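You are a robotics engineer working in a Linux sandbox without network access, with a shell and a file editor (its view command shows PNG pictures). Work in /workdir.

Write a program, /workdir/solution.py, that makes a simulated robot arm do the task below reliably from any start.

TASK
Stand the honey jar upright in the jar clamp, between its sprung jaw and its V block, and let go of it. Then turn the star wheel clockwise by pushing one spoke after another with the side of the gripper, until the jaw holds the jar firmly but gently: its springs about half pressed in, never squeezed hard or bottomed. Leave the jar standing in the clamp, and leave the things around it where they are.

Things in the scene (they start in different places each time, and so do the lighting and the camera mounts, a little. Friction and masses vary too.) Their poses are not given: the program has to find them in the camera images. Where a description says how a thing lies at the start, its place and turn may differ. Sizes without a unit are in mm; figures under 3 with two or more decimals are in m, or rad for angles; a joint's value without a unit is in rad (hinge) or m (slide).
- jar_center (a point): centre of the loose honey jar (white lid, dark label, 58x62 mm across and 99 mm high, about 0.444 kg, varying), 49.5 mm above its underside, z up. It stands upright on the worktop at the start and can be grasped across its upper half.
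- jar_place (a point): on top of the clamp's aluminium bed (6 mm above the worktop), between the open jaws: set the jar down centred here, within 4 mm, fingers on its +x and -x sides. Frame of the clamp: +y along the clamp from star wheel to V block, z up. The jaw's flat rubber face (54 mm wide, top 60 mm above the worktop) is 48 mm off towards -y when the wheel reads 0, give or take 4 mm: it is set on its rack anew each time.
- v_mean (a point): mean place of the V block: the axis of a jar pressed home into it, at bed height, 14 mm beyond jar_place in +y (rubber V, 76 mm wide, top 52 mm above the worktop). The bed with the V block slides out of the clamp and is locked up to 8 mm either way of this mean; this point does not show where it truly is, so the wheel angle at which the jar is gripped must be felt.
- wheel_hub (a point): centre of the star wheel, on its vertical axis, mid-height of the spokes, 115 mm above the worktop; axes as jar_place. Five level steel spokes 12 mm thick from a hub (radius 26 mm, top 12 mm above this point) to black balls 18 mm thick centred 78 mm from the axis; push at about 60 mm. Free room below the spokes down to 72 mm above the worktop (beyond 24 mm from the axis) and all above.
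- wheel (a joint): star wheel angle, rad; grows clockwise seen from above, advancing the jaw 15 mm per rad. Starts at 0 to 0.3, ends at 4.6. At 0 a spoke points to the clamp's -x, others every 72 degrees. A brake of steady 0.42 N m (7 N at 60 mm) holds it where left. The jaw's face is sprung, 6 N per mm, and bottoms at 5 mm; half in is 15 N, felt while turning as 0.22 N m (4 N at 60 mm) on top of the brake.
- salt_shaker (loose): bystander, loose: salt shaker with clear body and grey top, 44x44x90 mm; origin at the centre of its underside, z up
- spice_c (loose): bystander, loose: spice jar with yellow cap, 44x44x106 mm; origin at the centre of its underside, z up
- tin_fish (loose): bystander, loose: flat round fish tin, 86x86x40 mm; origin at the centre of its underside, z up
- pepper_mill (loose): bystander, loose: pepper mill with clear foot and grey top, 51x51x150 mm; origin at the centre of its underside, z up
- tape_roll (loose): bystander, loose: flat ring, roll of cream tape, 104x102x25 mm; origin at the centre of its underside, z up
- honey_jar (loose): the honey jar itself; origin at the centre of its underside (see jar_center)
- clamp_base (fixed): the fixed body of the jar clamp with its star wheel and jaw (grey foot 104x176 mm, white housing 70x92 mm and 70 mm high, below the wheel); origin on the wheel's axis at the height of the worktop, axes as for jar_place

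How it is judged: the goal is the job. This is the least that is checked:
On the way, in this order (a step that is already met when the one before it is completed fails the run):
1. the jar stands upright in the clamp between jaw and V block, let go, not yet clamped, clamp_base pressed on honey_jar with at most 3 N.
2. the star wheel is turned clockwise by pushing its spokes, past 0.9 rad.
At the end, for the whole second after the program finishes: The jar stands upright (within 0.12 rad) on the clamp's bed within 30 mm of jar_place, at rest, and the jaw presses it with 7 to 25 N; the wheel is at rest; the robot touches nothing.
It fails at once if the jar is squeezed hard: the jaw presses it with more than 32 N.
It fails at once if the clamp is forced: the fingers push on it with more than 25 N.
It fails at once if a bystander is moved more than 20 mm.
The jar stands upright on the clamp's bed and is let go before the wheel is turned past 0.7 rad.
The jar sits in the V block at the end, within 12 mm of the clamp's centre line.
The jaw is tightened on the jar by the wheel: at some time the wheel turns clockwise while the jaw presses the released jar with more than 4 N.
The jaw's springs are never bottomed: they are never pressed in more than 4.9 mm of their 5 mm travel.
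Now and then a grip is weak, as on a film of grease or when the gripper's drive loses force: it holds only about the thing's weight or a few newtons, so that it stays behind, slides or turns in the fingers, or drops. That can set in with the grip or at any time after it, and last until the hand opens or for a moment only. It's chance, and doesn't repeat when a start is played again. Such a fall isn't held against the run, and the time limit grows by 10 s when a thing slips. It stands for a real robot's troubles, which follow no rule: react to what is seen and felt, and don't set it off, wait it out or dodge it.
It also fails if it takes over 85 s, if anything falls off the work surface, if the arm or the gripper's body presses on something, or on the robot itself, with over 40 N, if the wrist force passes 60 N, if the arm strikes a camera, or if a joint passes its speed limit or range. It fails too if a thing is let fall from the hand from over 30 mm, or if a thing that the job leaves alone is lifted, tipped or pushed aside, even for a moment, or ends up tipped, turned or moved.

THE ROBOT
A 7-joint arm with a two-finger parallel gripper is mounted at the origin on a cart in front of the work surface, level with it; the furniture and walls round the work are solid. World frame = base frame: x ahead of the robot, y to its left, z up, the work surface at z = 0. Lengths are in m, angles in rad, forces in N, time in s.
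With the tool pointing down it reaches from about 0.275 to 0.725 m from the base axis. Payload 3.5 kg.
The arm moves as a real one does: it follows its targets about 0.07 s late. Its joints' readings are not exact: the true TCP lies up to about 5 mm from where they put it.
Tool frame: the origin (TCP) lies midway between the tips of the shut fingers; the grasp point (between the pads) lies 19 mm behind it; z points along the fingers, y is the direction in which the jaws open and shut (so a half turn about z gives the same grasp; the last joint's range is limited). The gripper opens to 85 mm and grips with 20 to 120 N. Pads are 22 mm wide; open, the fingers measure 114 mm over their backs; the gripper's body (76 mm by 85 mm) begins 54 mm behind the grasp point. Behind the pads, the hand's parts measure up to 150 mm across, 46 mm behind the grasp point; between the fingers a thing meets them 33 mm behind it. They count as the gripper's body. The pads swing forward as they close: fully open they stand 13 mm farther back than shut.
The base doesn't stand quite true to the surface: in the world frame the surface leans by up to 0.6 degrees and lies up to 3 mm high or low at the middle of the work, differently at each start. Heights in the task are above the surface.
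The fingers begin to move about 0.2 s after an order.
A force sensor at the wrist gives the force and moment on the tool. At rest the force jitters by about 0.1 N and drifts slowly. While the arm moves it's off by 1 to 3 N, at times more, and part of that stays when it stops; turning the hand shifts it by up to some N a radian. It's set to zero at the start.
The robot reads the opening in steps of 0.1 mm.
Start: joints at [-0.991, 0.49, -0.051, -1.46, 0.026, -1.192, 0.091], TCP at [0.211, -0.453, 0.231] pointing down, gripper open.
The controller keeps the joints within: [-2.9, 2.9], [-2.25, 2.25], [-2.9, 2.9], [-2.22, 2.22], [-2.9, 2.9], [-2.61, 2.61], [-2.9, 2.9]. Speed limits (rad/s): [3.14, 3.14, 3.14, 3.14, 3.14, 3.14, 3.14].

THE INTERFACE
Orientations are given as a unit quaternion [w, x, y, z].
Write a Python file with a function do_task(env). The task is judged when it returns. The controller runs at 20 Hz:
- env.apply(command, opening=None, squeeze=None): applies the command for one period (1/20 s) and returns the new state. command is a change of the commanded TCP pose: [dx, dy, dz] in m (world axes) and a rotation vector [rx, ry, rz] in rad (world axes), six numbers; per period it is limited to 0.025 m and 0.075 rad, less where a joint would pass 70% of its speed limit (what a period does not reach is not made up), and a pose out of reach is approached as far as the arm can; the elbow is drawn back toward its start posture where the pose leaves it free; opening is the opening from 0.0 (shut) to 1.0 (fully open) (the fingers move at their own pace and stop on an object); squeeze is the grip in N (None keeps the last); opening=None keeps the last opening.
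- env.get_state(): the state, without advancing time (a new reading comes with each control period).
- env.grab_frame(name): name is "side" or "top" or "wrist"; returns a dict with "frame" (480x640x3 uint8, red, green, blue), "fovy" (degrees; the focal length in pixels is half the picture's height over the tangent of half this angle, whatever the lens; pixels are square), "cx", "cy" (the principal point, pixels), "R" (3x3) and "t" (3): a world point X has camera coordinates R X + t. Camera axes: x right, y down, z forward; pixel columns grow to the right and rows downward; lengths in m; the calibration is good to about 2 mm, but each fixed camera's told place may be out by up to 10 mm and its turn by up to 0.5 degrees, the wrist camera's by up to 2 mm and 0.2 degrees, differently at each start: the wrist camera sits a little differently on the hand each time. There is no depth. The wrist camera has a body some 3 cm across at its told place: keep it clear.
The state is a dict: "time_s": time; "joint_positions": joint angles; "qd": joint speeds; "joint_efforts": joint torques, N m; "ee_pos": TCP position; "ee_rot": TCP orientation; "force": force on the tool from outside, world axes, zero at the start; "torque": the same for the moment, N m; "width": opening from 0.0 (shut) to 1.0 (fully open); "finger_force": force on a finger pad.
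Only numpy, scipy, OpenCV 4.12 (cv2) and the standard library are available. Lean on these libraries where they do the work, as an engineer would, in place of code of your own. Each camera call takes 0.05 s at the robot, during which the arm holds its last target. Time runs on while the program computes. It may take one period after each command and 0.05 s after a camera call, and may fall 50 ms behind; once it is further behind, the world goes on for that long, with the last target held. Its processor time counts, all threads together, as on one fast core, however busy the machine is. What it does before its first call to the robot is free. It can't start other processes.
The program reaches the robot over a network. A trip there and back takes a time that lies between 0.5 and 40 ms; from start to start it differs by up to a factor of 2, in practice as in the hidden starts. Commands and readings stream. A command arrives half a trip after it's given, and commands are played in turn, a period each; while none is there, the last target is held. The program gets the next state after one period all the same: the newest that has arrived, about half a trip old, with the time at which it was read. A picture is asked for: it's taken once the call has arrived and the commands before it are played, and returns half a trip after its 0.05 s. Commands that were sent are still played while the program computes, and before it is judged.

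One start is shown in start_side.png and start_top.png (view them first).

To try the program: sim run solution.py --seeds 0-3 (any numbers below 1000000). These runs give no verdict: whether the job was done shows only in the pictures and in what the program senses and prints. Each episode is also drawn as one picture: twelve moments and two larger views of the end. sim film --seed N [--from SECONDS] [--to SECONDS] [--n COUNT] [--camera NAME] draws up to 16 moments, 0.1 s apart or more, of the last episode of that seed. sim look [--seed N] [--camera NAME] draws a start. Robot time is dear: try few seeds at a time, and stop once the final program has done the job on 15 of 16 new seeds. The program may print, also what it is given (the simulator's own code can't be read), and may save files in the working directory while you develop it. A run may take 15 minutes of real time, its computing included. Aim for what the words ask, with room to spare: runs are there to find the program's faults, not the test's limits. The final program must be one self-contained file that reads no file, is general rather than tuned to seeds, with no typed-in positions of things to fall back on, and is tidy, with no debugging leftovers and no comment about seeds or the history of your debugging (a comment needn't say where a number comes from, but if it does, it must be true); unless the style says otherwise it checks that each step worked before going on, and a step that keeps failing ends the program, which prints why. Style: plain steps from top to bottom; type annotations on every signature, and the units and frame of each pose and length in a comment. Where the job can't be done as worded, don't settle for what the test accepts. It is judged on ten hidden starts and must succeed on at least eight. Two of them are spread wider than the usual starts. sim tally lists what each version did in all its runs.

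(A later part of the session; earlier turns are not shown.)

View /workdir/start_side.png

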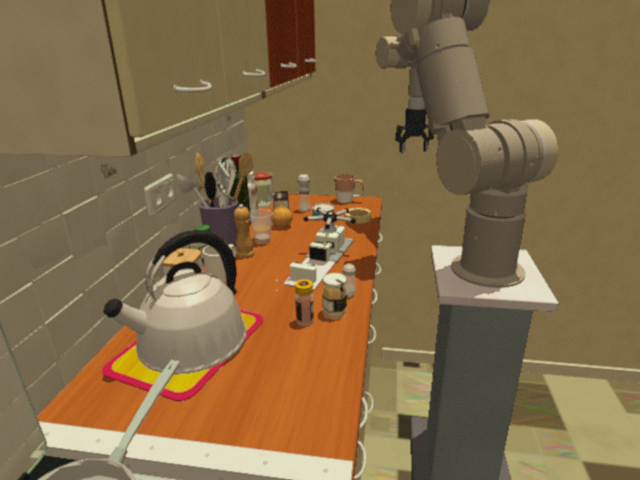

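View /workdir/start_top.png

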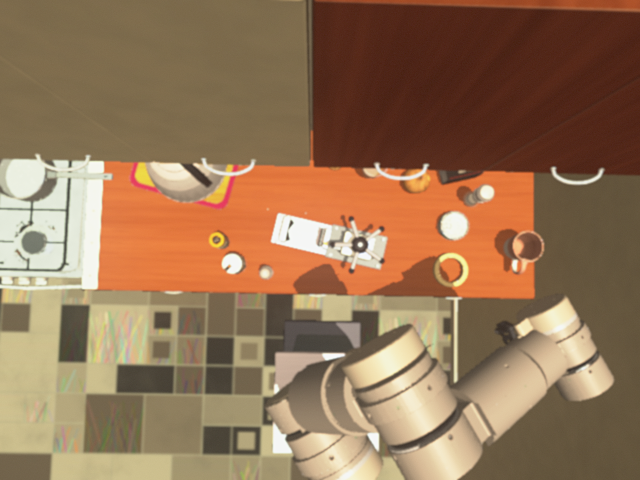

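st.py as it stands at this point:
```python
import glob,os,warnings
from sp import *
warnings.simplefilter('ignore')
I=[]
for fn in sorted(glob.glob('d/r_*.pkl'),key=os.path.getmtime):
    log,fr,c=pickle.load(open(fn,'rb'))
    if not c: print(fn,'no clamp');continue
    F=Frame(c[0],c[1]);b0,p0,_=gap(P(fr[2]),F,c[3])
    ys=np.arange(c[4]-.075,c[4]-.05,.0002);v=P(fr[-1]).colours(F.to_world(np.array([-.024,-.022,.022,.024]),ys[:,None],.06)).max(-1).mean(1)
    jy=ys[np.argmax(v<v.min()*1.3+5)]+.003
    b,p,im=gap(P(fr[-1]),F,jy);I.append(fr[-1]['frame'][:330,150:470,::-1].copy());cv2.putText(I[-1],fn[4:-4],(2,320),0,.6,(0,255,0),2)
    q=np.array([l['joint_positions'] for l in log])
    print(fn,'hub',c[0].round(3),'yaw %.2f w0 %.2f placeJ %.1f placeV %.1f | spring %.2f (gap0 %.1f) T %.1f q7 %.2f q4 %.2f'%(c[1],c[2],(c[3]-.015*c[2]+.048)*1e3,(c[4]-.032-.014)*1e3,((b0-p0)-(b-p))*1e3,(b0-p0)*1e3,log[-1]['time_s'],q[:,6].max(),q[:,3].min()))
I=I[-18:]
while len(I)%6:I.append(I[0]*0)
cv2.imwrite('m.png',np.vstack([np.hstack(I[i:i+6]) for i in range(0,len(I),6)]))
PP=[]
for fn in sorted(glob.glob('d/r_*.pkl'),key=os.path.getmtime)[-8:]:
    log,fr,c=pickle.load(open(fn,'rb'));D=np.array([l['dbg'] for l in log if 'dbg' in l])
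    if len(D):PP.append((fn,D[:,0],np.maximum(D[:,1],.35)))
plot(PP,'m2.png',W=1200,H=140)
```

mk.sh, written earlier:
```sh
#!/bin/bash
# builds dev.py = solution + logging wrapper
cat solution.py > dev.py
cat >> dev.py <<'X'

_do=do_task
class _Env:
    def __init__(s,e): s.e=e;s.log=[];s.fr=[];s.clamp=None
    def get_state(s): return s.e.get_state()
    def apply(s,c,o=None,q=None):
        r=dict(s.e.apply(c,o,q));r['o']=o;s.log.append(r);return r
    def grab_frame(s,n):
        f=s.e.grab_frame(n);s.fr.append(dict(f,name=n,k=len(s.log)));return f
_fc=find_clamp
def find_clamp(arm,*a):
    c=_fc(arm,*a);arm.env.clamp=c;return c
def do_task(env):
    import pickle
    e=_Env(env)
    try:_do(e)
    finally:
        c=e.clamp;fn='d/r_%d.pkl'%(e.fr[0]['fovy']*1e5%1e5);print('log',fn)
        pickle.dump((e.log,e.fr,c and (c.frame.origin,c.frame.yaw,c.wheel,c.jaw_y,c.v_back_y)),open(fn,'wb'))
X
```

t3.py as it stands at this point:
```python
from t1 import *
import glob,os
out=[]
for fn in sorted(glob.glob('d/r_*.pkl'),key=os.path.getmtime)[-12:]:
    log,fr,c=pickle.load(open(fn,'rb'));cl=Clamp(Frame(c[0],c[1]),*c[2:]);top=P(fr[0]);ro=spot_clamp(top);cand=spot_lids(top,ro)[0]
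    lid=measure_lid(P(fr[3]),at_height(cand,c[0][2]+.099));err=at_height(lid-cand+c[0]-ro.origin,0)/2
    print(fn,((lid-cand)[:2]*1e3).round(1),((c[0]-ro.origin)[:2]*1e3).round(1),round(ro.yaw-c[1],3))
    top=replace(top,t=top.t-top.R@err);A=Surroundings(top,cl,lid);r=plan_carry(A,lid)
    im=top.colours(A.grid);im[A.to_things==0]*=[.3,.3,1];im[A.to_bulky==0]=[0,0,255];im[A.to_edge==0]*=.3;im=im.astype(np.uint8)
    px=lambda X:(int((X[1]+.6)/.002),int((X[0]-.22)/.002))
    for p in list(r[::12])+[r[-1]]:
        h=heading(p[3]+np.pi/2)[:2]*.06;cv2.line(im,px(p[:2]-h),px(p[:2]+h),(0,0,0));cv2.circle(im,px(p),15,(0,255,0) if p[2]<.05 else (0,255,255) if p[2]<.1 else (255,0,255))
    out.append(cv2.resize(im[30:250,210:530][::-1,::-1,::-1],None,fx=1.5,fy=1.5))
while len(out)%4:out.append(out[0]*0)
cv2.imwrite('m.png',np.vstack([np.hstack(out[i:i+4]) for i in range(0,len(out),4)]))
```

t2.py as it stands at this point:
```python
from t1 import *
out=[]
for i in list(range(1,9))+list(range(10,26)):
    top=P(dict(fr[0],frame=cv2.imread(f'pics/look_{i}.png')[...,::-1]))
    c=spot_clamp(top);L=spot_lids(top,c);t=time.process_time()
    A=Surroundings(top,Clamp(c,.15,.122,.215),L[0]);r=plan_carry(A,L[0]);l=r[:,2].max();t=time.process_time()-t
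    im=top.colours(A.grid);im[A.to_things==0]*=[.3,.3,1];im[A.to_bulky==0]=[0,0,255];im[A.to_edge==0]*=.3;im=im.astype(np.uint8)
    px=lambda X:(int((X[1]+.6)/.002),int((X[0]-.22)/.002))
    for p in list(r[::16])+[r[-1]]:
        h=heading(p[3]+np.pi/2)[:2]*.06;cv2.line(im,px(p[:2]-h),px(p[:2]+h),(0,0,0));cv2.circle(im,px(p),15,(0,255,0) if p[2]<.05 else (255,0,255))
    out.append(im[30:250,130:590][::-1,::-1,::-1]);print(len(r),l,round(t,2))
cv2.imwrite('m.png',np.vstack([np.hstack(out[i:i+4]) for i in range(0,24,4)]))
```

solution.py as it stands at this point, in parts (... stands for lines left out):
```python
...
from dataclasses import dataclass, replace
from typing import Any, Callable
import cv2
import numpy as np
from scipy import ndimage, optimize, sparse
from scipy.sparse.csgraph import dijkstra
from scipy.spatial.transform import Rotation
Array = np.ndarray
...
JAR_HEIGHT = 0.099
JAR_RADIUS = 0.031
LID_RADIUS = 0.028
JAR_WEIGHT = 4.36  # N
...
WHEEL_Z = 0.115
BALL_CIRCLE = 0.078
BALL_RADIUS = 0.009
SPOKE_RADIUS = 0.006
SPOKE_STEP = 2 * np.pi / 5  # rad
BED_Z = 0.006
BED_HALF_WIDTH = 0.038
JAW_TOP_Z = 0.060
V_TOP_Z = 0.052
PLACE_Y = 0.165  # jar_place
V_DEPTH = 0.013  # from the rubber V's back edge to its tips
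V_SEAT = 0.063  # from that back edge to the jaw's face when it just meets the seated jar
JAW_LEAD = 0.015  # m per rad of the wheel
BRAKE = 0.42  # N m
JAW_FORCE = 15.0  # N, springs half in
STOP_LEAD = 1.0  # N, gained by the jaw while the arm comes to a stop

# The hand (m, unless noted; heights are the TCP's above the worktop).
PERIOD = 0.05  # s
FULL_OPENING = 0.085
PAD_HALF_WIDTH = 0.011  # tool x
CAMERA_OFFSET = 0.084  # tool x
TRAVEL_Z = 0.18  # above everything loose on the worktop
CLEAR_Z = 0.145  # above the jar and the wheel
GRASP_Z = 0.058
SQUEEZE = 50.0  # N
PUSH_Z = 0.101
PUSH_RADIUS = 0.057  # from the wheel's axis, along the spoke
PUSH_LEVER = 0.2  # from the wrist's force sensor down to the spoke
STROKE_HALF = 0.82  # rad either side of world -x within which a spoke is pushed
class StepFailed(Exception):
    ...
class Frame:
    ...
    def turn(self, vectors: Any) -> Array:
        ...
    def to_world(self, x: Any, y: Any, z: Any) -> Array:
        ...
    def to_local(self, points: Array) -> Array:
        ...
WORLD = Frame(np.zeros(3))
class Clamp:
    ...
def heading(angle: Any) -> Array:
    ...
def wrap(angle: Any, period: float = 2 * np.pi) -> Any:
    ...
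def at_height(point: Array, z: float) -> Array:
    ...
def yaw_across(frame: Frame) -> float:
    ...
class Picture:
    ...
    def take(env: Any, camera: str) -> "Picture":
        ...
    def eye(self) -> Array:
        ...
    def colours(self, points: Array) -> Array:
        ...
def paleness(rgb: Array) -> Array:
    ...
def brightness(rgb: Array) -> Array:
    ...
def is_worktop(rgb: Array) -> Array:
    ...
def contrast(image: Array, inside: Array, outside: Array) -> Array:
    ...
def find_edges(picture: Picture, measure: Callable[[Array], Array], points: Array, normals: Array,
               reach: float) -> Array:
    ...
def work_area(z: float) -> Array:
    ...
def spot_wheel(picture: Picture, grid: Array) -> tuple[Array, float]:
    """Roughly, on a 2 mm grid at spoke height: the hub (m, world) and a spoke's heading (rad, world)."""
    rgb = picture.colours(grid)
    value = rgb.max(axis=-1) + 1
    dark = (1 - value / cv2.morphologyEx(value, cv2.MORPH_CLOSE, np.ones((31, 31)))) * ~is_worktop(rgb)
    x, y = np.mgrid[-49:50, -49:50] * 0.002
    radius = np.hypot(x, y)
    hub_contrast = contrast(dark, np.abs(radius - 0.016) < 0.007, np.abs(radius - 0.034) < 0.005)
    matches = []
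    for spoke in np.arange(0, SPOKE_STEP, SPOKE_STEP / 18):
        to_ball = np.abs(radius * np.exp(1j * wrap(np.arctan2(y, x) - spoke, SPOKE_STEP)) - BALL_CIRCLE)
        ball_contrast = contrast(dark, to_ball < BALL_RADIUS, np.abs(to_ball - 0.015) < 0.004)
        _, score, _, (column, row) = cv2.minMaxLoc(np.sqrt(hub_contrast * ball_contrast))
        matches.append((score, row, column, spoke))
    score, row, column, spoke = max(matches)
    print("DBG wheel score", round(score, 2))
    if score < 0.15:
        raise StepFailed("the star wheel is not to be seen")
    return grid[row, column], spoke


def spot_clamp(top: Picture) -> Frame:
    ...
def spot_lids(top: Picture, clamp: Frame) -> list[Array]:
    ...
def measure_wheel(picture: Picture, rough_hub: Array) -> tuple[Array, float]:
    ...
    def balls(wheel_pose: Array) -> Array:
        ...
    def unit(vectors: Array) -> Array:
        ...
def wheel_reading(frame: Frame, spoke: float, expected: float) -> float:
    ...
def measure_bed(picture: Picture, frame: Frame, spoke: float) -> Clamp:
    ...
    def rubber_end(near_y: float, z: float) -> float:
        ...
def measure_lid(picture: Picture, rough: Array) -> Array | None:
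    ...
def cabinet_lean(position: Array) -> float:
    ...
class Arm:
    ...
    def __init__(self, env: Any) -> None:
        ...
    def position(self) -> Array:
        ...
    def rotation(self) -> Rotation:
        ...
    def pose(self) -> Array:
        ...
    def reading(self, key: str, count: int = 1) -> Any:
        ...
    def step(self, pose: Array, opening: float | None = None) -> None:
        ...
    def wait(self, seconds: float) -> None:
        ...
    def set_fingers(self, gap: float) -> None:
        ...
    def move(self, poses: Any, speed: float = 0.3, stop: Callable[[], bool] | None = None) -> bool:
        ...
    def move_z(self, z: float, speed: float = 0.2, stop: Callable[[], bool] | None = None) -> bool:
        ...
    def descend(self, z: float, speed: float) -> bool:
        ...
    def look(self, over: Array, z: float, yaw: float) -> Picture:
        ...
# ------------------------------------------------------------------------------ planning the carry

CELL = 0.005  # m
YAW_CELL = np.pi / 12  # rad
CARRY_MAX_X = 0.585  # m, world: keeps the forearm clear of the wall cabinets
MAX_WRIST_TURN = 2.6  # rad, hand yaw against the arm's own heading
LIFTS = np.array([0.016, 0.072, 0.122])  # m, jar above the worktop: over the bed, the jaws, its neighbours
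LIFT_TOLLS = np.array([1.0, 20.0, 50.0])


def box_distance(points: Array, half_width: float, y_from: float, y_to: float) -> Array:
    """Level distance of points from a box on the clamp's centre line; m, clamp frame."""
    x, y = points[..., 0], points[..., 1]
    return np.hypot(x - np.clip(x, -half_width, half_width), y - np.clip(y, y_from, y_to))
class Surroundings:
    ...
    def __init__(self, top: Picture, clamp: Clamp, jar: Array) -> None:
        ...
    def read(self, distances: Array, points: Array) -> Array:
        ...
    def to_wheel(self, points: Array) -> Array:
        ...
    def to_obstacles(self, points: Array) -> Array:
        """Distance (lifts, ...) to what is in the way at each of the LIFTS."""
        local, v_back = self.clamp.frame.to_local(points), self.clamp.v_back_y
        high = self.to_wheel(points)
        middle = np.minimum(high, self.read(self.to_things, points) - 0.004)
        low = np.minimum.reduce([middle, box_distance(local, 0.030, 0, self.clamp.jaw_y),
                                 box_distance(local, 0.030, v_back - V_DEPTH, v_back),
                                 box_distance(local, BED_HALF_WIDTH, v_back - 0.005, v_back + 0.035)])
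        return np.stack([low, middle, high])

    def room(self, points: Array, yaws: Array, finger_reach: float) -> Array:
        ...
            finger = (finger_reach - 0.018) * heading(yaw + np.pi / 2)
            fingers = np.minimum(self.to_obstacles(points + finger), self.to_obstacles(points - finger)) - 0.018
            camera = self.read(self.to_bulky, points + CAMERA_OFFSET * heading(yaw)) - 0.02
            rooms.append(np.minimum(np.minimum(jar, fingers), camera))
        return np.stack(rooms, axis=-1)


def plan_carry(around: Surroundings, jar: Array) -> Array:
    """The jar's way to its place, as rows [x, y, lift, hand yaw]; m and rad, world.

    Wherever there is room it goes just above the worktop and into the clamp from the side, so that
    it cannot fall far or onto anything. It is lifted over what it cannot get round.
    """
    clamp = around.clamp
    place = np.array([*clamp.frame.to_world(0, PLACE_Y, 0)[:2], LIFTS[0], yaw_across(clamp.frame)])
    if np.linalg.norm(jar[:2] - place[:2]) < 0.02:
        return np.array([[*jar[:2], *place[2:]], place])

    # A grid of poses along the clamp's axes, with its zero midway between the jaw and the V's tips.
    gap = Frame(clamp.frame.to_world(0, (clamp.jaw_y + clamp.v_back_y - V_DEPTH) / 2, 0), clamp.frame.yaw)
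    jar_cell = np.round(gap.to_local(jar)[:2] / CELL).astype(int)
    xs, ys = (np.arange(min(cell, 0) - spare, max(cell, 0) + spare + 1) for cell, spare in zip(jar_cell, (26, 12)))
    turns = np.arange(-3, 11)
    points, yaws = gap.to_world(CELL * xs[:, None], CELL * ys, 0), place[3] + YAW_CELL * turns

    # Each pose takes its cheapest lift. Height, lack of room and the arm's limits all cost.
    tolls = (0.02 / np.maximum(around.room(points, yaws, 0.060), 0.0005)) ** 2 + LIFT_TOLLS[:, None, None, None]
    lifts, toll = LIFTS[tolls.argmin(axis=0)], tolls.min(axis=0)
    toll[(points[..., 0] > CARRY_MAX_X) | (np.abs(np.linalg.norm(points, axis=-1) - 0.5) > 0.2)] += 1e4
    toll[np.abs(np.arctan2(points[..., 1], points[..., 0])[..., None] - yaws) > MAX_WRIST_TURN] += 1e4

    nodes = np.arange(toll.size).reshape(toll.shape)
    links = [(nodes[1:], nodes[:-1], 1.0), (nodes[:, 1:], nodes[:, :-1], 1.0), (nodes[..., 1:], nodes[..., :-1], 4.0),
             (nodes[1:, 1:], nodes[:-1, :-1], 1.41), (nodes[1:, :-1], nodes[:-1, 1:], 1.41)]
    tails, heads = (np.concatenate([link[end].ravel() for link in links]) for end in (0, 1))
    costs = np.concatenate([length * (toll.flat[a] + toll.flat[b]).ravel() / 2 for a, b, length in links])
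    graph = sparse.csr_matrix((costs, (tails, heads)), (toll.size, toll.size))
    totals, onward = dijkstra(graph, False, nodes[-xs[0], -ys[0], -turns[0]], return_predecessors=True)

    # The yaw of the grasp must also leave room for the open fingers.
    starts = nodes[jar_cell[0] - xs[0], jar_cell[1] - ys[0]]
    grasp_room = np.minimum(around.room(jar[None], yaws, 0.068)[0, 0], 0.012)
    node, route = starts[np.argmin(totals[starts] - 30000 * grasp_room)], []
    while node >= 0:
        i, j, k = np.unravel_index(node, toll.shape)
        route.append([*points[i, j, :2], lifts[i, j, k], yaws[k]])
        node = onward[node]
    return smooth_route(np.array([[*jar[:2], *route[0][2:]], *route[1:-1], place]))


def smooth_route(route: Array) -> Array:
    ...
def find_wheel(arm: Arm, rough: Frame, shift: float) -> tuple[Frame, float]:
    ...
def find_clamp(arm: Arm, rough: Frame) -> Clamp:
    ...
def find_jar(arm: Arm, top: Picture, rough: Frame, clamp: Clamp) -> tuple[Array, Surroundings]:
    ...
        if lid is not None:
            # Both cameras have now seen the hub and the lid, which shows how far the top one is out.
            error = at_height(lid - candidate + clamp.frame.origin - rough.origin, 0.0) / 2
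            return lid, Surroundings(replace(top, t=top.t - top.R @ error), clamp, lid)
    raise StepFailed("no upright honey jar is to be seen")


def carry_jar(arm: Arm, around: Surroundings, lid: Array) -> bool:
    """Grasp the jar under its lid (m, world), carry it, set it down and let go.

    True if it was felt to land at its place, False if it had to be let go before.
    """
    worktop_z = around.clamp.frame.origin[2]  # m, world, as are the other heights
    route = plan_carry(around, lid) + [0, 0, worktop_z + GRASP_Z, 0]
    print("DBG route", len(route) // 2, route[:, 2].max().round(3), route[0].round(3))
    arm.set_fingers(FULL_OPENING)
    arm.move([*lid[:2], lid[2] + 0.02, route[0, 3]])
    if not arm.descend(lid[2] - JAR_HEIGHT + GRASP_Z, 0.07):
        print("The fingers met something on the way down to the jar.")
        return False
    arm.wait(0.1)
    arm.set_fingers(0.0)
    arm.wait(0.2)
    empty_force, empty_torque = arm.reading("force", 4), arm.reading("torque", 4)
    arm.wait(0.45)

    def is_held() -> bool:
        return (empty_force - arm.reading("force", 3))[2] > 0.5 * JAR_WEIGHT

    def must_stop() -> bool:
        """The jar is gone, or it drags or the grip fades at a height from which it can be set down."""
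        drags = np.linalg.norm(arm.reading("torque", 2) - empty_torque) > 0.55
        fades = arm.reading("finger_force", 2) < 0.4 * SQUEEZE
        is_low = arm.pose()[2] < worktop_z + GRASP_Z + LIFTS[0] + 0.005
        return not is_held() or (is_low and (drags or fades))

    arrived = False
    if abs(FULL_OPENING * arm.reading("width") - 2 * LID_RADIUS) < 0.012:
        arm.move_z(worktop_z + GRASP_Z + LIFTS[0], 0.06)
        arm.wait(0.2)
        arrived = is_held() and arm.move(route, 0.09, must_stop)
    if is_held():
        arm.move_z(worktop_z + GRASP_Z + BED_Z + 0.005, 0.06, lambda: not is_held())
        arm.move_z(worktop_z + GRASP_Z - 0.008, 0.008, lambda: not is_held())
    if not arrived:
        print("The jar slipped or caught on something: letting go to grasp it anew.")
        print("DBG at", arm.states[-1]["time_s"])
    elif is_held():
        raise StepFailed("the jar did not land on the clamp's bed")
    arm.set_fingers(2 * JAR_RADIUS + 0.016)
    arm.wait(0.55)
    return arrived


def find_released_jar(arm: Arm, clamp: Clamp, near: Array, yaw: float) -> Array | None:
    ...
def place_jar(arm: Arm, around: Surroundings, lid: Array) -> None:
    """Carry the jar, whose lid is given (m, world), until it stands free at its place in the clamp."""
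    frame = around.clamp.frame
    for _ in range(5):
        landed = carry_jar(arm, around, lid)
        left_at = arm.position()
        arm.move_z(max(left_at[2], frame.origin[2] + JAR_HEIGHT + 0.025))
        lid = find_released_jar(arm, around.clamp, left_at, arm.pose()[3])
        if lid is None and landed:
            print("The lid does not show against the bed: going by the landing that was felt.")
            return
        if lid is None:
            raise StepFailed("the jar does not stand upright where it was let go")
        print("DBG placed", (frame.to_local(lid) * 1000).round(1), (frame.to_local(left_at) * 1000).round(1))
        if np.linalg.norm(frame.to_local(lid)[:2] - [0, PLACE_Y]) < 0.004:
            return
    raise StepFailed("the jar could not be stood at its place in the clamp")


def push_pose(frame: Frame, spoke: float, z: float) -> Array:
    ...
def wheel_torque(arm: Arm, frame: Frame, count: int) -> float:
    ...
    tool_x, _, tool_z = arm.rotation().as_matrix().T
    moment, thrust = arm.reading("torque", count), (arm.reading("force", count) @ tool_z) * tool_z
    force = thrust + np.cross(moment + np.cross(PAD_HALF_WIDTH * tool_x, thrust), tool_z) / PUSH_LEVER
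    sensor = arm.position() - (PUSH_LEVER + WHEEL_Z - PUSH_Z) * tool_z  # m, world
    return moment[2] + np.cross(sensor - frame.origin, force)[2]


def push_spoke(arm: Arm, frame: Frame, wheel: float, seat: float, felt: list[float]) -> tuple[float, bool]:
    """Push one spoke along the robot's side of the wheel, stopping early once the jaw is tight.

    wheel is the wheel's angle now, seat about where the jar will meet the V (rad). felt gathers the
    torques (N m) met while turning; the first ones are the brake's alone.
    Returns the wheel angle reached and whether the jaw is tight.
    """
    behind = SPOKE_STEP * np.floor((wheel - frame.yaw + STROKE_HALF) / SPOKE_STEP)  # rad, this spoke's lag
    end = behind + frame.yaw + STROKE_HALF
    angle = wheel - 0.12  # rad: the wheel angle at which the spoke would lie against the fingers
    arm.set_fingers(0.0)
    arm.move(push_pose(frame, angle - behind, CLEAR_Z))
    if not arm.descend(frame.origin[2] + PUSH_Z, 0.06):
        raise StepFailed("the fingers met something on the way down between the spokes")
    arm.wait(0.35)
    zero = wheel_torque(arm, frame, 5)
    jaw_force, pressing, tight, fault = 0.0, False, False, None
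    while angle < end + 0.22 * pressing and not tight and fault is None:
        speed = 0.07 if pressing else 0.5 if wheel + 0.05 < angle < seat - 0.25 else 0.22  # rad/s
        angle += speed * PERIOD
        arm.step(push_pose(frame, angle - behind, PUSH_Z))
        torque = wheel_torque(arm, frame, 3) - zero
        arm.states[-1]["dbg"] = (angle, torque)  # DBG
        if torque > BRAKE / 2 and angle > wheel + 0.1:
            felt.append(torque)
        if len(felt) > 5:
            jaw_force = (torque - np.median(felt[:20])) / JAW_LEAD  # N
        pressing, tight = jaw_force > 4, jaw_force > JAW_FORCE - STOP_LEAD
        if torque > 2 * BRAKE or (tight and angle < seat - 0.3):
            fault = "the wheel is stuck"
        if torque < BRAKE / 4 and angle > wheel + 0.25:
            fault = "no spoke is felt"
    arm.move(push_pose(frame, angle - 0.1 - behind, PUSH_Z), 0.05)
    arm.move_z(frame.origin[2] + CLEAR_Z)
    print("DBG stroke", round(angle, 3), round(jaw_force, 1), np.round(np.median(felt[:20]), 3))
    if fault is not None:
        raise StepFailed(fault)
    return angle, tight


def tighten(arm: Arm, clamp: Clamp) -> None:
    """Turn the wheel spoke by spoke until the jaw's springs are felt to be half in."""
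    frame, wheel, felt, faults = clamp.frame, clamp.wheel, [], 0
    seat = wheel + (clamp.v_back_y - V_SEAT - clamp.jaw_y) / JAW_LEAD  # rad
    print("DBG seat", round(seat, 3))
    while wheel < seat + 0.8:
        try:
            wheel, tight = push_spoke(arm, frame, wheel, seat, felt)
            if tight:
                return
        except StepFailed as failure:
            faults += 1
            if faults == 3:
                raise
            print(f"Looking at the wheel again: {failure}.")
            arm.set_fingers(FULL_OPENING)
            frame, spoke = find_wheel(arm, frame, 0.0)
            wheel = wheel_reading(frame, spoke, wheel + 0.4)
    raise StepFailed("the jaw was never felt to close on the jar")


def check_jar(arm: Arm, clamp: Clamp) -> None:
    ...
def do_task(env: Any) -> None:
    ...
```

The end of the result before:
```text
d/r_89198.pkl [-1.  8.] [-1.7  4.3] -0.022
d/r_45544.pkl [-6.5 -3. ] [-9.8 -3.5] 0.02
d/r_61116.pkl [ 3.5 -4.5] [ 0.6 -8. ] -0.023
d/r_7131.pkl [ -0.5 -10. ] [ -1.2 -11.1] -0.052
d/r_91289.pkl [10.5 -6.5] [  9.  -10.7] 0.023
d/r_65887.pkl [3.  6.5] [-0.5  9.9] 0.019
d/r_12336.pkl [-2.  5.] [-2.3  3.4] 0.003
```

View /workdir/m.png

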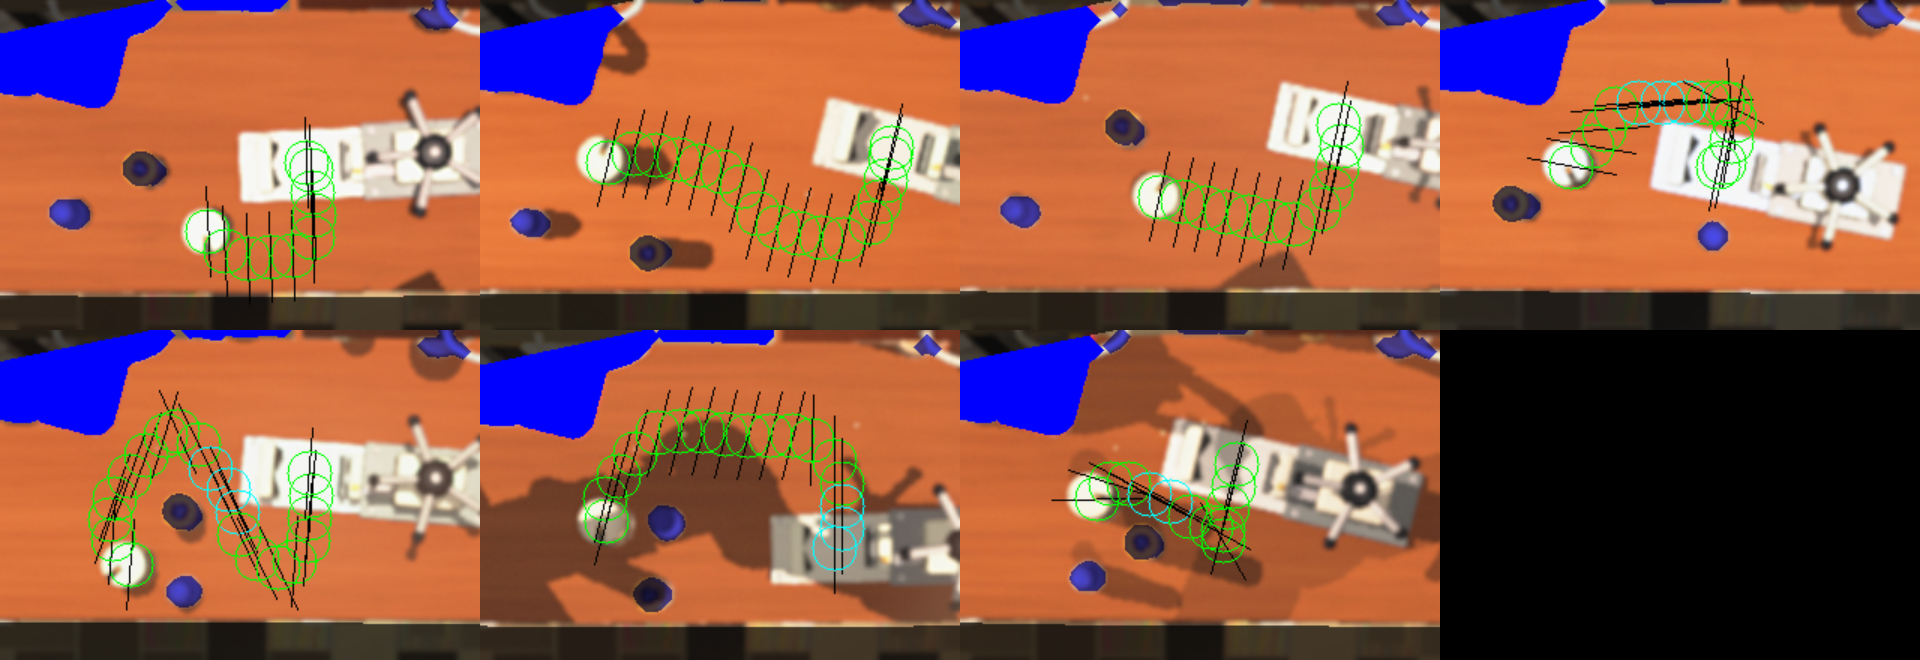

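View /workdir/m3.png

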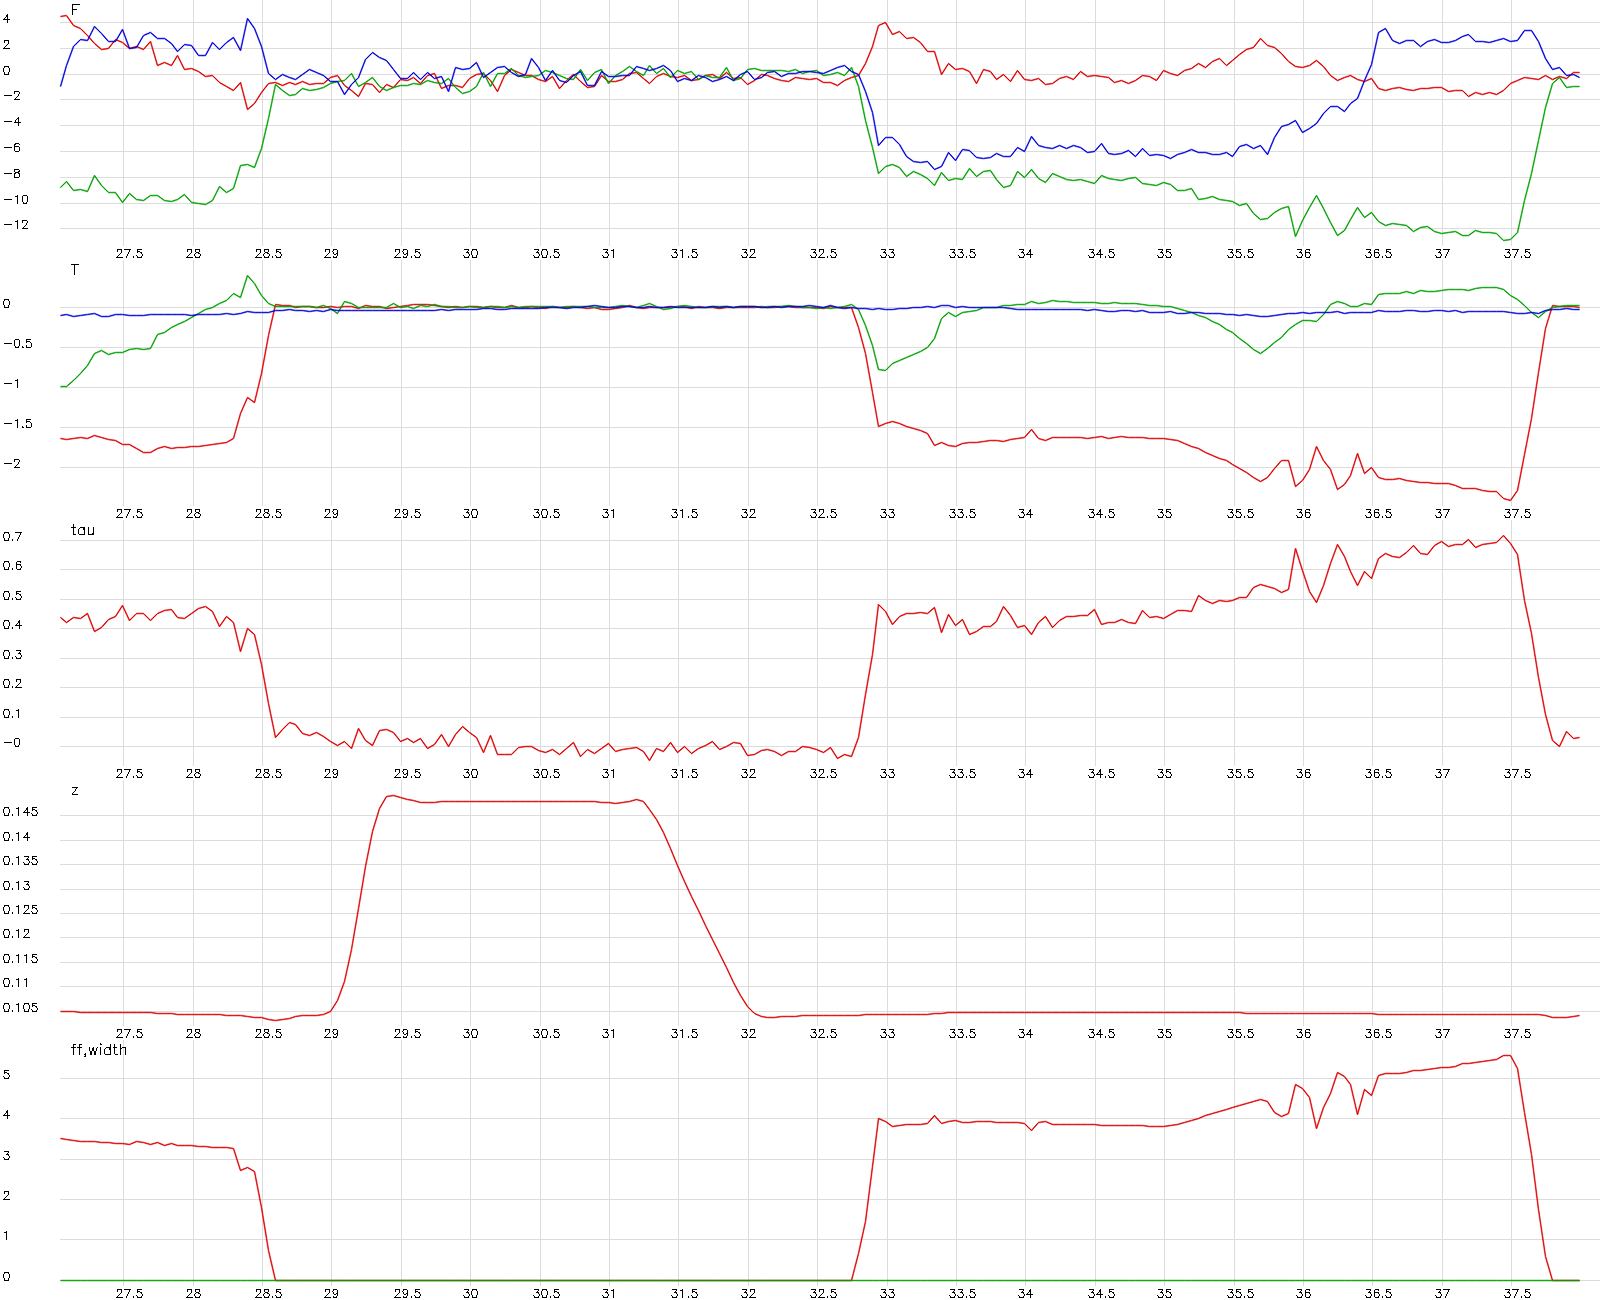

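```bash
cd /workdir; python3 - <<'E'
s=open('solution.py').read()
def rep(a,b):
    global s
    assert s.count(a)==1,a
    s=s.replace(a,b)
rep("v_back - 0.005, v_back + 0.035)","v_back - 0.005, v_back + 0.021)")
rep("[1.0, 20.0, 50.0]","[1.0, 50.0, 80.0]")
rep("points) - 0.004)","points) - 0.006)")
rep("STOP_LEAD = 1.0  # N, gained by the jaw while the arm comes to a stop","STOP_LEAD = 1.7  # N of it that go unfelt: sliding the jar, and the arm's coming to a stop")
rep("seat: float, felt: list[float])","seat: float)")
rep('''(rad). felt gathers the
    torques (N m) met while turning; the first ones are the brake's alone.''','(rad).')
a=s.index("    jaw_force, pressing, tight, fault =");b=s.index("        if torque > 2 * BRAKE")
s=s[:a]+'''    speed, brake = 0.22, BRAKE  # rad/s, N m
    felt: list[tuple[float, float]] = []  # rad, N m
    pressing, tight, fault = False, False, None
    while angle < end + 0.22 * pressing and not tight and fault is None:
        wanted = 0.08 if pressing else 0.5 if wheel + 0.05 < angle < seat - 0.35 else 0.2
        speed += 0.2 * (wanted - speed)
        angle += speed * PERIOD
        arm.step(push_pose(frame, angle - behind, PUSH_Z))
        torque = wheel_torque(arm, frame, 3) - zero
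        arm.states[-1]["dbg"] = (angle, torque)  # DBG
        if angle > wheel + 0.08:
            felt.append((angle, torque))
        # The sensor's zero drifts as the hand turns, so the brake is felt anew until the jaw takes hold.
        just_before = [then for at, then in felt if 0.1 < angle - at < 0.3]
        if len(just_before) > 4 and not pressing:
            brake = np.clip(np.median(just_before), BRAKE - 0.07, BRAKE + 0.07)
        jaw_force = (torque - brake) / JAW_LEAD  # N
        pressing = pressing or (jaw_force > 4 and angle > seat - 0.25)
        tight = jaw_force > JAW_FORCE - STOP_LEAD
'''+s[b:]
rep("np.round(np.median(felt[:20]), 3))","round(brake, 3))")
rep("frame, wheel, felt, faults = clamp.frame, clamp.wheel, [], 0","frame, wheel, faults = clamp.frame, clamp.wheel, 0")
rep("wheel, seat, felt)","wheel, seat)")
rep("jar: Array) -> Array:\n    \"\"\"The jar's way to its place, as","jar: Array, aim: Array) -> Array:\n    \"\"\"The jar's way to a point between the jaws, as")
rep("*clamp.frame.to_world(0, PLACE_Y, 0)[:2]","*aim[:2]")
rep('''lid: Array) -> bool:
    """Grasp the jar under its lid (m, world), carry it, set it down and let go.

    True if it was felt to land at its place,''','''lid: Array, aim: Array) -> bool:
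    """Grasp the jar at its lid, carry it to the aim (both m, world), set it down and let go.

    True if it was felt to land there,''')
rep("plan_carry(around, lid)","plan_carry(around, lid, aim)")
rep('''    for _ in range(5):
        landed = carry_jar(arm, around, lid)''','''    aim_x = 0.0  # m, clamp frame: makes up for a camera that sits askew of the fingers
    for _ in range(5):
        landed = carry_jar(arm, around, lid, frame.to_world(aim_x, PLACE_Y, 0))''')
rep('''        if np.linalg.norm(frame.to_local(lid)[:2] - [0, PLACE_Y]) < 0.004:
            return
''','''        miss = frame.to_local(lid)[:2] - [0, PLACE_Y]  # m, clamp frame
        if np.linalg.norm(miss) < 0.004:
            return
        if landed:
            aim_x -= np.clip(miss[0], -0.003, 0.003)
''')
open('solution.py','w').write(s)
E
sed -i 's/plan_carry(A,lid)/plan_carry(A,lid,cl.frame.to_world(0,PLACE_Y,0))/' t3.py;  sed -i 's/plan_carry(A,L\[0\])/plan_carry(A,L[0],c.to_world(0,PLACE_Y,0))/' t2.py
./mk.sh; sim run dev.py --seeds 23-30 | grep -v -e 'wheel score' -e drawn -e 'wheel fit' -e printed; python3 st.py | tail -8; python3 t3.py >/dev/null
```

View /workdir/m.png

View /workdir/m2.png

```text
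seed 23: ran (41.48 s, 0.17 s of it while the program computed)
  peaks (forces smoothed over 0.04 s; joint_speed as a share of its limit): {'wrist_N': 12.01, 'joint_speed': 0.34}
    DBG bed width 0.0747
    DBG lid 0.94 [0.494  0.277  0.1024] 0.9505475
    DBG route 66 0.133 [0.494 0.277 0.077 0.017]
    DBG lid 0.87 [0.5399 0.0931 0.1084] 0.94171673
    DBG placed [ -2.2 166.1 105. ] [ -0.5 165.5  65.3]
    DBG seat 2.483
    DBG stroke 1.845 0.4 0.38
    DBG stroke 2.722 13.6 0.401
    DBG lid 0.7 [0.5415 0.1104 0.1084] 0.94301194
    DBG final [-0.0049 -0.0012  0.105 ]
    The jar stands in the V with the jaw's springs about half in.
    log d/r_12336.pkl
seed 24: ran (42.54 s, 0.28 s of it while the program computed)
  peaks (forces smoothed over 0.04 s; joint_speed as a share of its limit): {'wrist_N': 14.64, 'joint_speed': 0.3}
    DBG bed width 0.0766
    DBG lid 0.97 [0.4415 0.1735 0.0953] 0.94760394
    DBG route 77 0.07 [ 0.442  0.174  0.07  -1.582]
    DBG lid 0.79 [ 0.4473 -0.1045  0.1013] 0.946662
    DBG placed [  1.3 165.  105. ] [ -1.2 165.9  60.8]
    DBG seat 2.317
    DBG stroke 0.822 0.5 0.44
    DBG stroke 2.067 -0.3 0.462
    DBG stroke 2.578 13.4 0.434
    DBG lid 0.74 [ 0.4497 -0.0912  0.1013] 0.946191
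    DBG final [ 0.0035 -0.0035  0.105 ]
    The jar stands in the V with the jaw's springs about half in.
    log d/r_24781.pkl
seed 25: ran (42.57 s, 0.25 s of it while the program computed)
  peaks (forces smoothed over 0.04 s; joint_speed as a share of its limit): {'wrist_N': 15.26, 'joint_speed': 0.31}
    DBG bed width 0.0776
    DBG lid 0.97 [0.405  0.194  0.0996] 0.951725
    DBG route 85 0.075 [ 0.405  0.194  0.075 -1.633]
    DBG lid 0.76 [ 0.4363 -0.1205  0.1056] 0.9456023
    DBG placed [  0.6 166.  105. ] [ -0.4 165.9  64.8]
    DBG seat 2.04
    DBG stroke 0.773 -0.2 0.44
    DBG stroke 2.022 0.1 0.437
    DBG stroke 2.394 13.4 0.442
    DBG lid 0.74 [ 0.4382 -0.1122  0.1056] 0.9454845
    DBG final [0.002  0.0006 0.105 ]
    The jar stands in the V with the jaw's springs about half in.
    log d/r_54090.pkl
seed 26: ran (53.44 s, 0.23 s of it while the program computed)
  peaks (forces smoothed over 0.04 s; joint_speed as a share of its limit): {'wrist_N': 13.23, 'joint_speed': 0.31}
    DBG bed width 0.0796
    DBG lid 0.97 [0.4005 0.277  0.0965] 0.9546686
    DBG route 73 0.071 [0.401 0.277 0.071 0.913]
    DBG lid 0.79 [0.4895 0.0828 0.1025] 0.9493701
    DBG placed [  1.2 168.9 105. ] [  0.2 165.   63.9]
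    DBG route 1 0.071 [ 0.489  0.083  0.071 -1.443]
    DBG lid 0.83 [0.4879 0.0777 0.1025] 0.9501943
    DBG placed [ -0.9 164.  105. ] [ -1.3 165.1  62.7]
    DBG seat 2.047
    DBG stroke 0.964 -0.5 0.432
    DBG stroke 2.208 1.1 0.444
    DBG stroke 2.36 13.4 0.42
    DBG lid 0.71 [0.4859 0.0958 0.1025] 0.950783
    DBG final [-0.0007  0.0026  0.105 ]
    The jar stands in the V with the jaw's springs about half in.
    log d/r_4084.pkl
seed 27: ran (53.43 s, 0.27 s of it while the program computed)
  peaks (forces smoothed over 0.04 s; joint_speed as a share of its limit): {'wrist_N': 11.87, 'joint_speed': 0.31}
    DBG bed width 0.0825
    DBG lid 0.97 [0.489  0.3155 0.0975] 0.94866365
    DBG route 117 0.072 [ 0.489  0.316  0.072 -0.637]
    The jar slipped or caught on something: letting go to grasp it anew.
    DBG at 10.375
    DBG lid 0.97 [0.4903 0.3143 0.0975] 0.9485459
    DBG placed [ -3.9 585.1  99. ] [ -4.6 587.   75. ]
    DBG route 117 0.072 [ 0.49   0.314  0.072 -0.637]
    DBG lid 0.73 [ 0.4454 -0.1041  0.1035] 0.9472507
    DBG placed [ -0.9 164.3 105. ] [ -0.5 165.4  60.3]
    DBG seat 2.253
    DBG stroke 0.728 -0.2 0.421
    DBG stroke 1.964 -0.4 0.431
    DBG stroke 2.598 13.4 0.424
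    DBG lid 0.74 [ 0.4497 -0.0823  0.1035] 0.9474862
    DBG final [0.0008 0.0016 0.105 ]
    The jar stands in the V with the jaw's springs about half in.
    log d/r_22423.pkl
seed 28: ran (48.28 s, 0.21 s of it while the program computed)
  peaks (forces smoothed over 0.04 s; joint_speed as a share of its limit): {'wrist_N': 14.03, 'joint_speed': 0.32}
    DBG bed width 0.0719
    DBG lid 0.99 [0.425  0.3435 0.0995] 0.95407987
    DBG route 100 0.074 [0.425 0.344 0.074 0.233]
    DBG lid 0.82 [ 0.5172 -0.0414  0.1055] 0.95196044
    DBG placed [ -0.8 163.7 105. ] [ -0.9 165.7  64.7]
    DBG seat 2.133
    DBG stroke 0.543 -0.2 0.435
    DBG stroke 1.787 0.5 0.446
    DBG stroke 2.433 13.3 0.443
    DBG lid 0.62 [ 0.5189 -0.0301  0.1055] 0.9523137
    DBG final [-0.0024 -0.0023  0.105 ]
    The jar stands in the V with the jaw's springs about half in.
    log d/r_29529.pkl
seed 29: ran (36.23 s, 0.22 s of it while the program computed)
  peaks (forces smoothed over 0.04 s; joint_speed as a share of its limit): {'wrist_N': 20.51, 'joint_speed': 0.32}
    DBG bed width 0.0748
    DBG lid 0.97 [0.4185 0.159  0.1021] 0.94795716
    DBG route 64 0.077 [ 0.419  0.159  0.077 -1.733]
    DBG lid 0.82 [ 0.5725 -0.0733  0.1081] 0.9407748
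    DBG placed [  0.2 165.1 105. ] [ -0.5 166.5  65.2]
    DBG seat 1.5
    DBG stroke 0.664 -0.2 0.422
    DBG stroke 1.918 13.3 0.435
    DBG lid 0.75 [ 0.5722 -0.0666  0.1081] 0.9403038
    DBG final [-0.0012  0.0013  0.105 ]
    The jar stands in the V with the jaw's springs about half in.
    log d/r_80345.pkl
seed 30: ran (44.47 s, 0.3 s of it while the program computed)
  peaks (forces smoothed over 0.04 s; joint_speed as a share of its limit): {'wrist_N': 11.5, 'joint_speed': 0.32}
    DBG bed width 0.0708
    DBG lid 0.97 [0.429  0.33   0.0963] 0.95796543
    DBG route 74 0.071 [ 0.429  0.33   0.071 -1.791]
    DBG lid 0.76 [0.4586 0.0696 0.1023] 0.95325565
    DBG placed [  0.3 165.3 105. ] [  0.9 165.8  65.6]
    DBG seat 2.507
    DBG stroke 0.872 -0.9 0.417
    DBG stroke 2.141 -0.3 0.424
    DBG stroke 2.915 13.6 0.432
    DBG lid 0.68 [0.4555 0.0901 0.1023] 0.9539621
    DBG final [-0.0019  0.0021  0.105 ]
    The jar stands in the V with the jaw's springs about half in.
    log d/r_12851.pkl
8 run
d/r_12336.pkl hub [ 0.502 -0.069  0.003] yaw -0.25 w0 0.25 placeJ 164.3 placeV 170.5 | spring 3.30 (gap0 19.7) T 40.1 q7 2.30 q4 -1.75
d/r_24781.pkl hub [ 0.444 -0.269 -0.004] yaw -0.01 w0 0.25 placeJ 163.9 placeV 167.6 | spring 2.52 (gap0 19.3) T 41.2 q7 2.19 q4 -1.78
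d/r_54090.pkl hub [ 0.425 -0.286  0.001] yaw -0.06 w0 0.25 placeJ 160.1 placeV 159.7 | spring 2.46 (gap0 19.0) T 41.2 q7 2.23 q4 -1.81
d/r_4084.pkl hub [ 0.51  -0.085 -0.003] yaw 0.13 w0 0.20 placeJ 165.9 placeV 165.6 | spring 2.50 (gap0 19.3) T 52.1 q7 2.38 q4 -1.79
d/r_80345.pkl hub [ 0.546 -0.236  0.003] yaw -0.16 w0 -0.01 placeJ 164.8 placeV 156.3 | spring 2.63 (gap0 19.1) T 34.9 q7 2.15 q4 -1.88
d/r_29529.pkl hub [ 0.471 -0.198  0.   ] yaw -0.29 w0 0.10 placeJ 162.2 placeV 163.2 | spring 2.70 (gap0 19.1) T 46.9 q7 2.50 q4 -1.89
d/r_12851.pkl hub [ 0.465 -0.096 -0.003] yaw 0.04 w0 0.08 placeJ 163.3 placeV 169.9 | spring 3.02 (gap0 19.1) T 43.1 q7 2.53 q4 -1.84
d/r_22423.pkl hub [ 0.428 -0.267 -0.002] yaw -0.11 w0 0.01 placeJ 168.1 placeV 170.9 | spring 2.58 (gap0 19.1) T 52.1 q7 2.36 q4 -1.78
```

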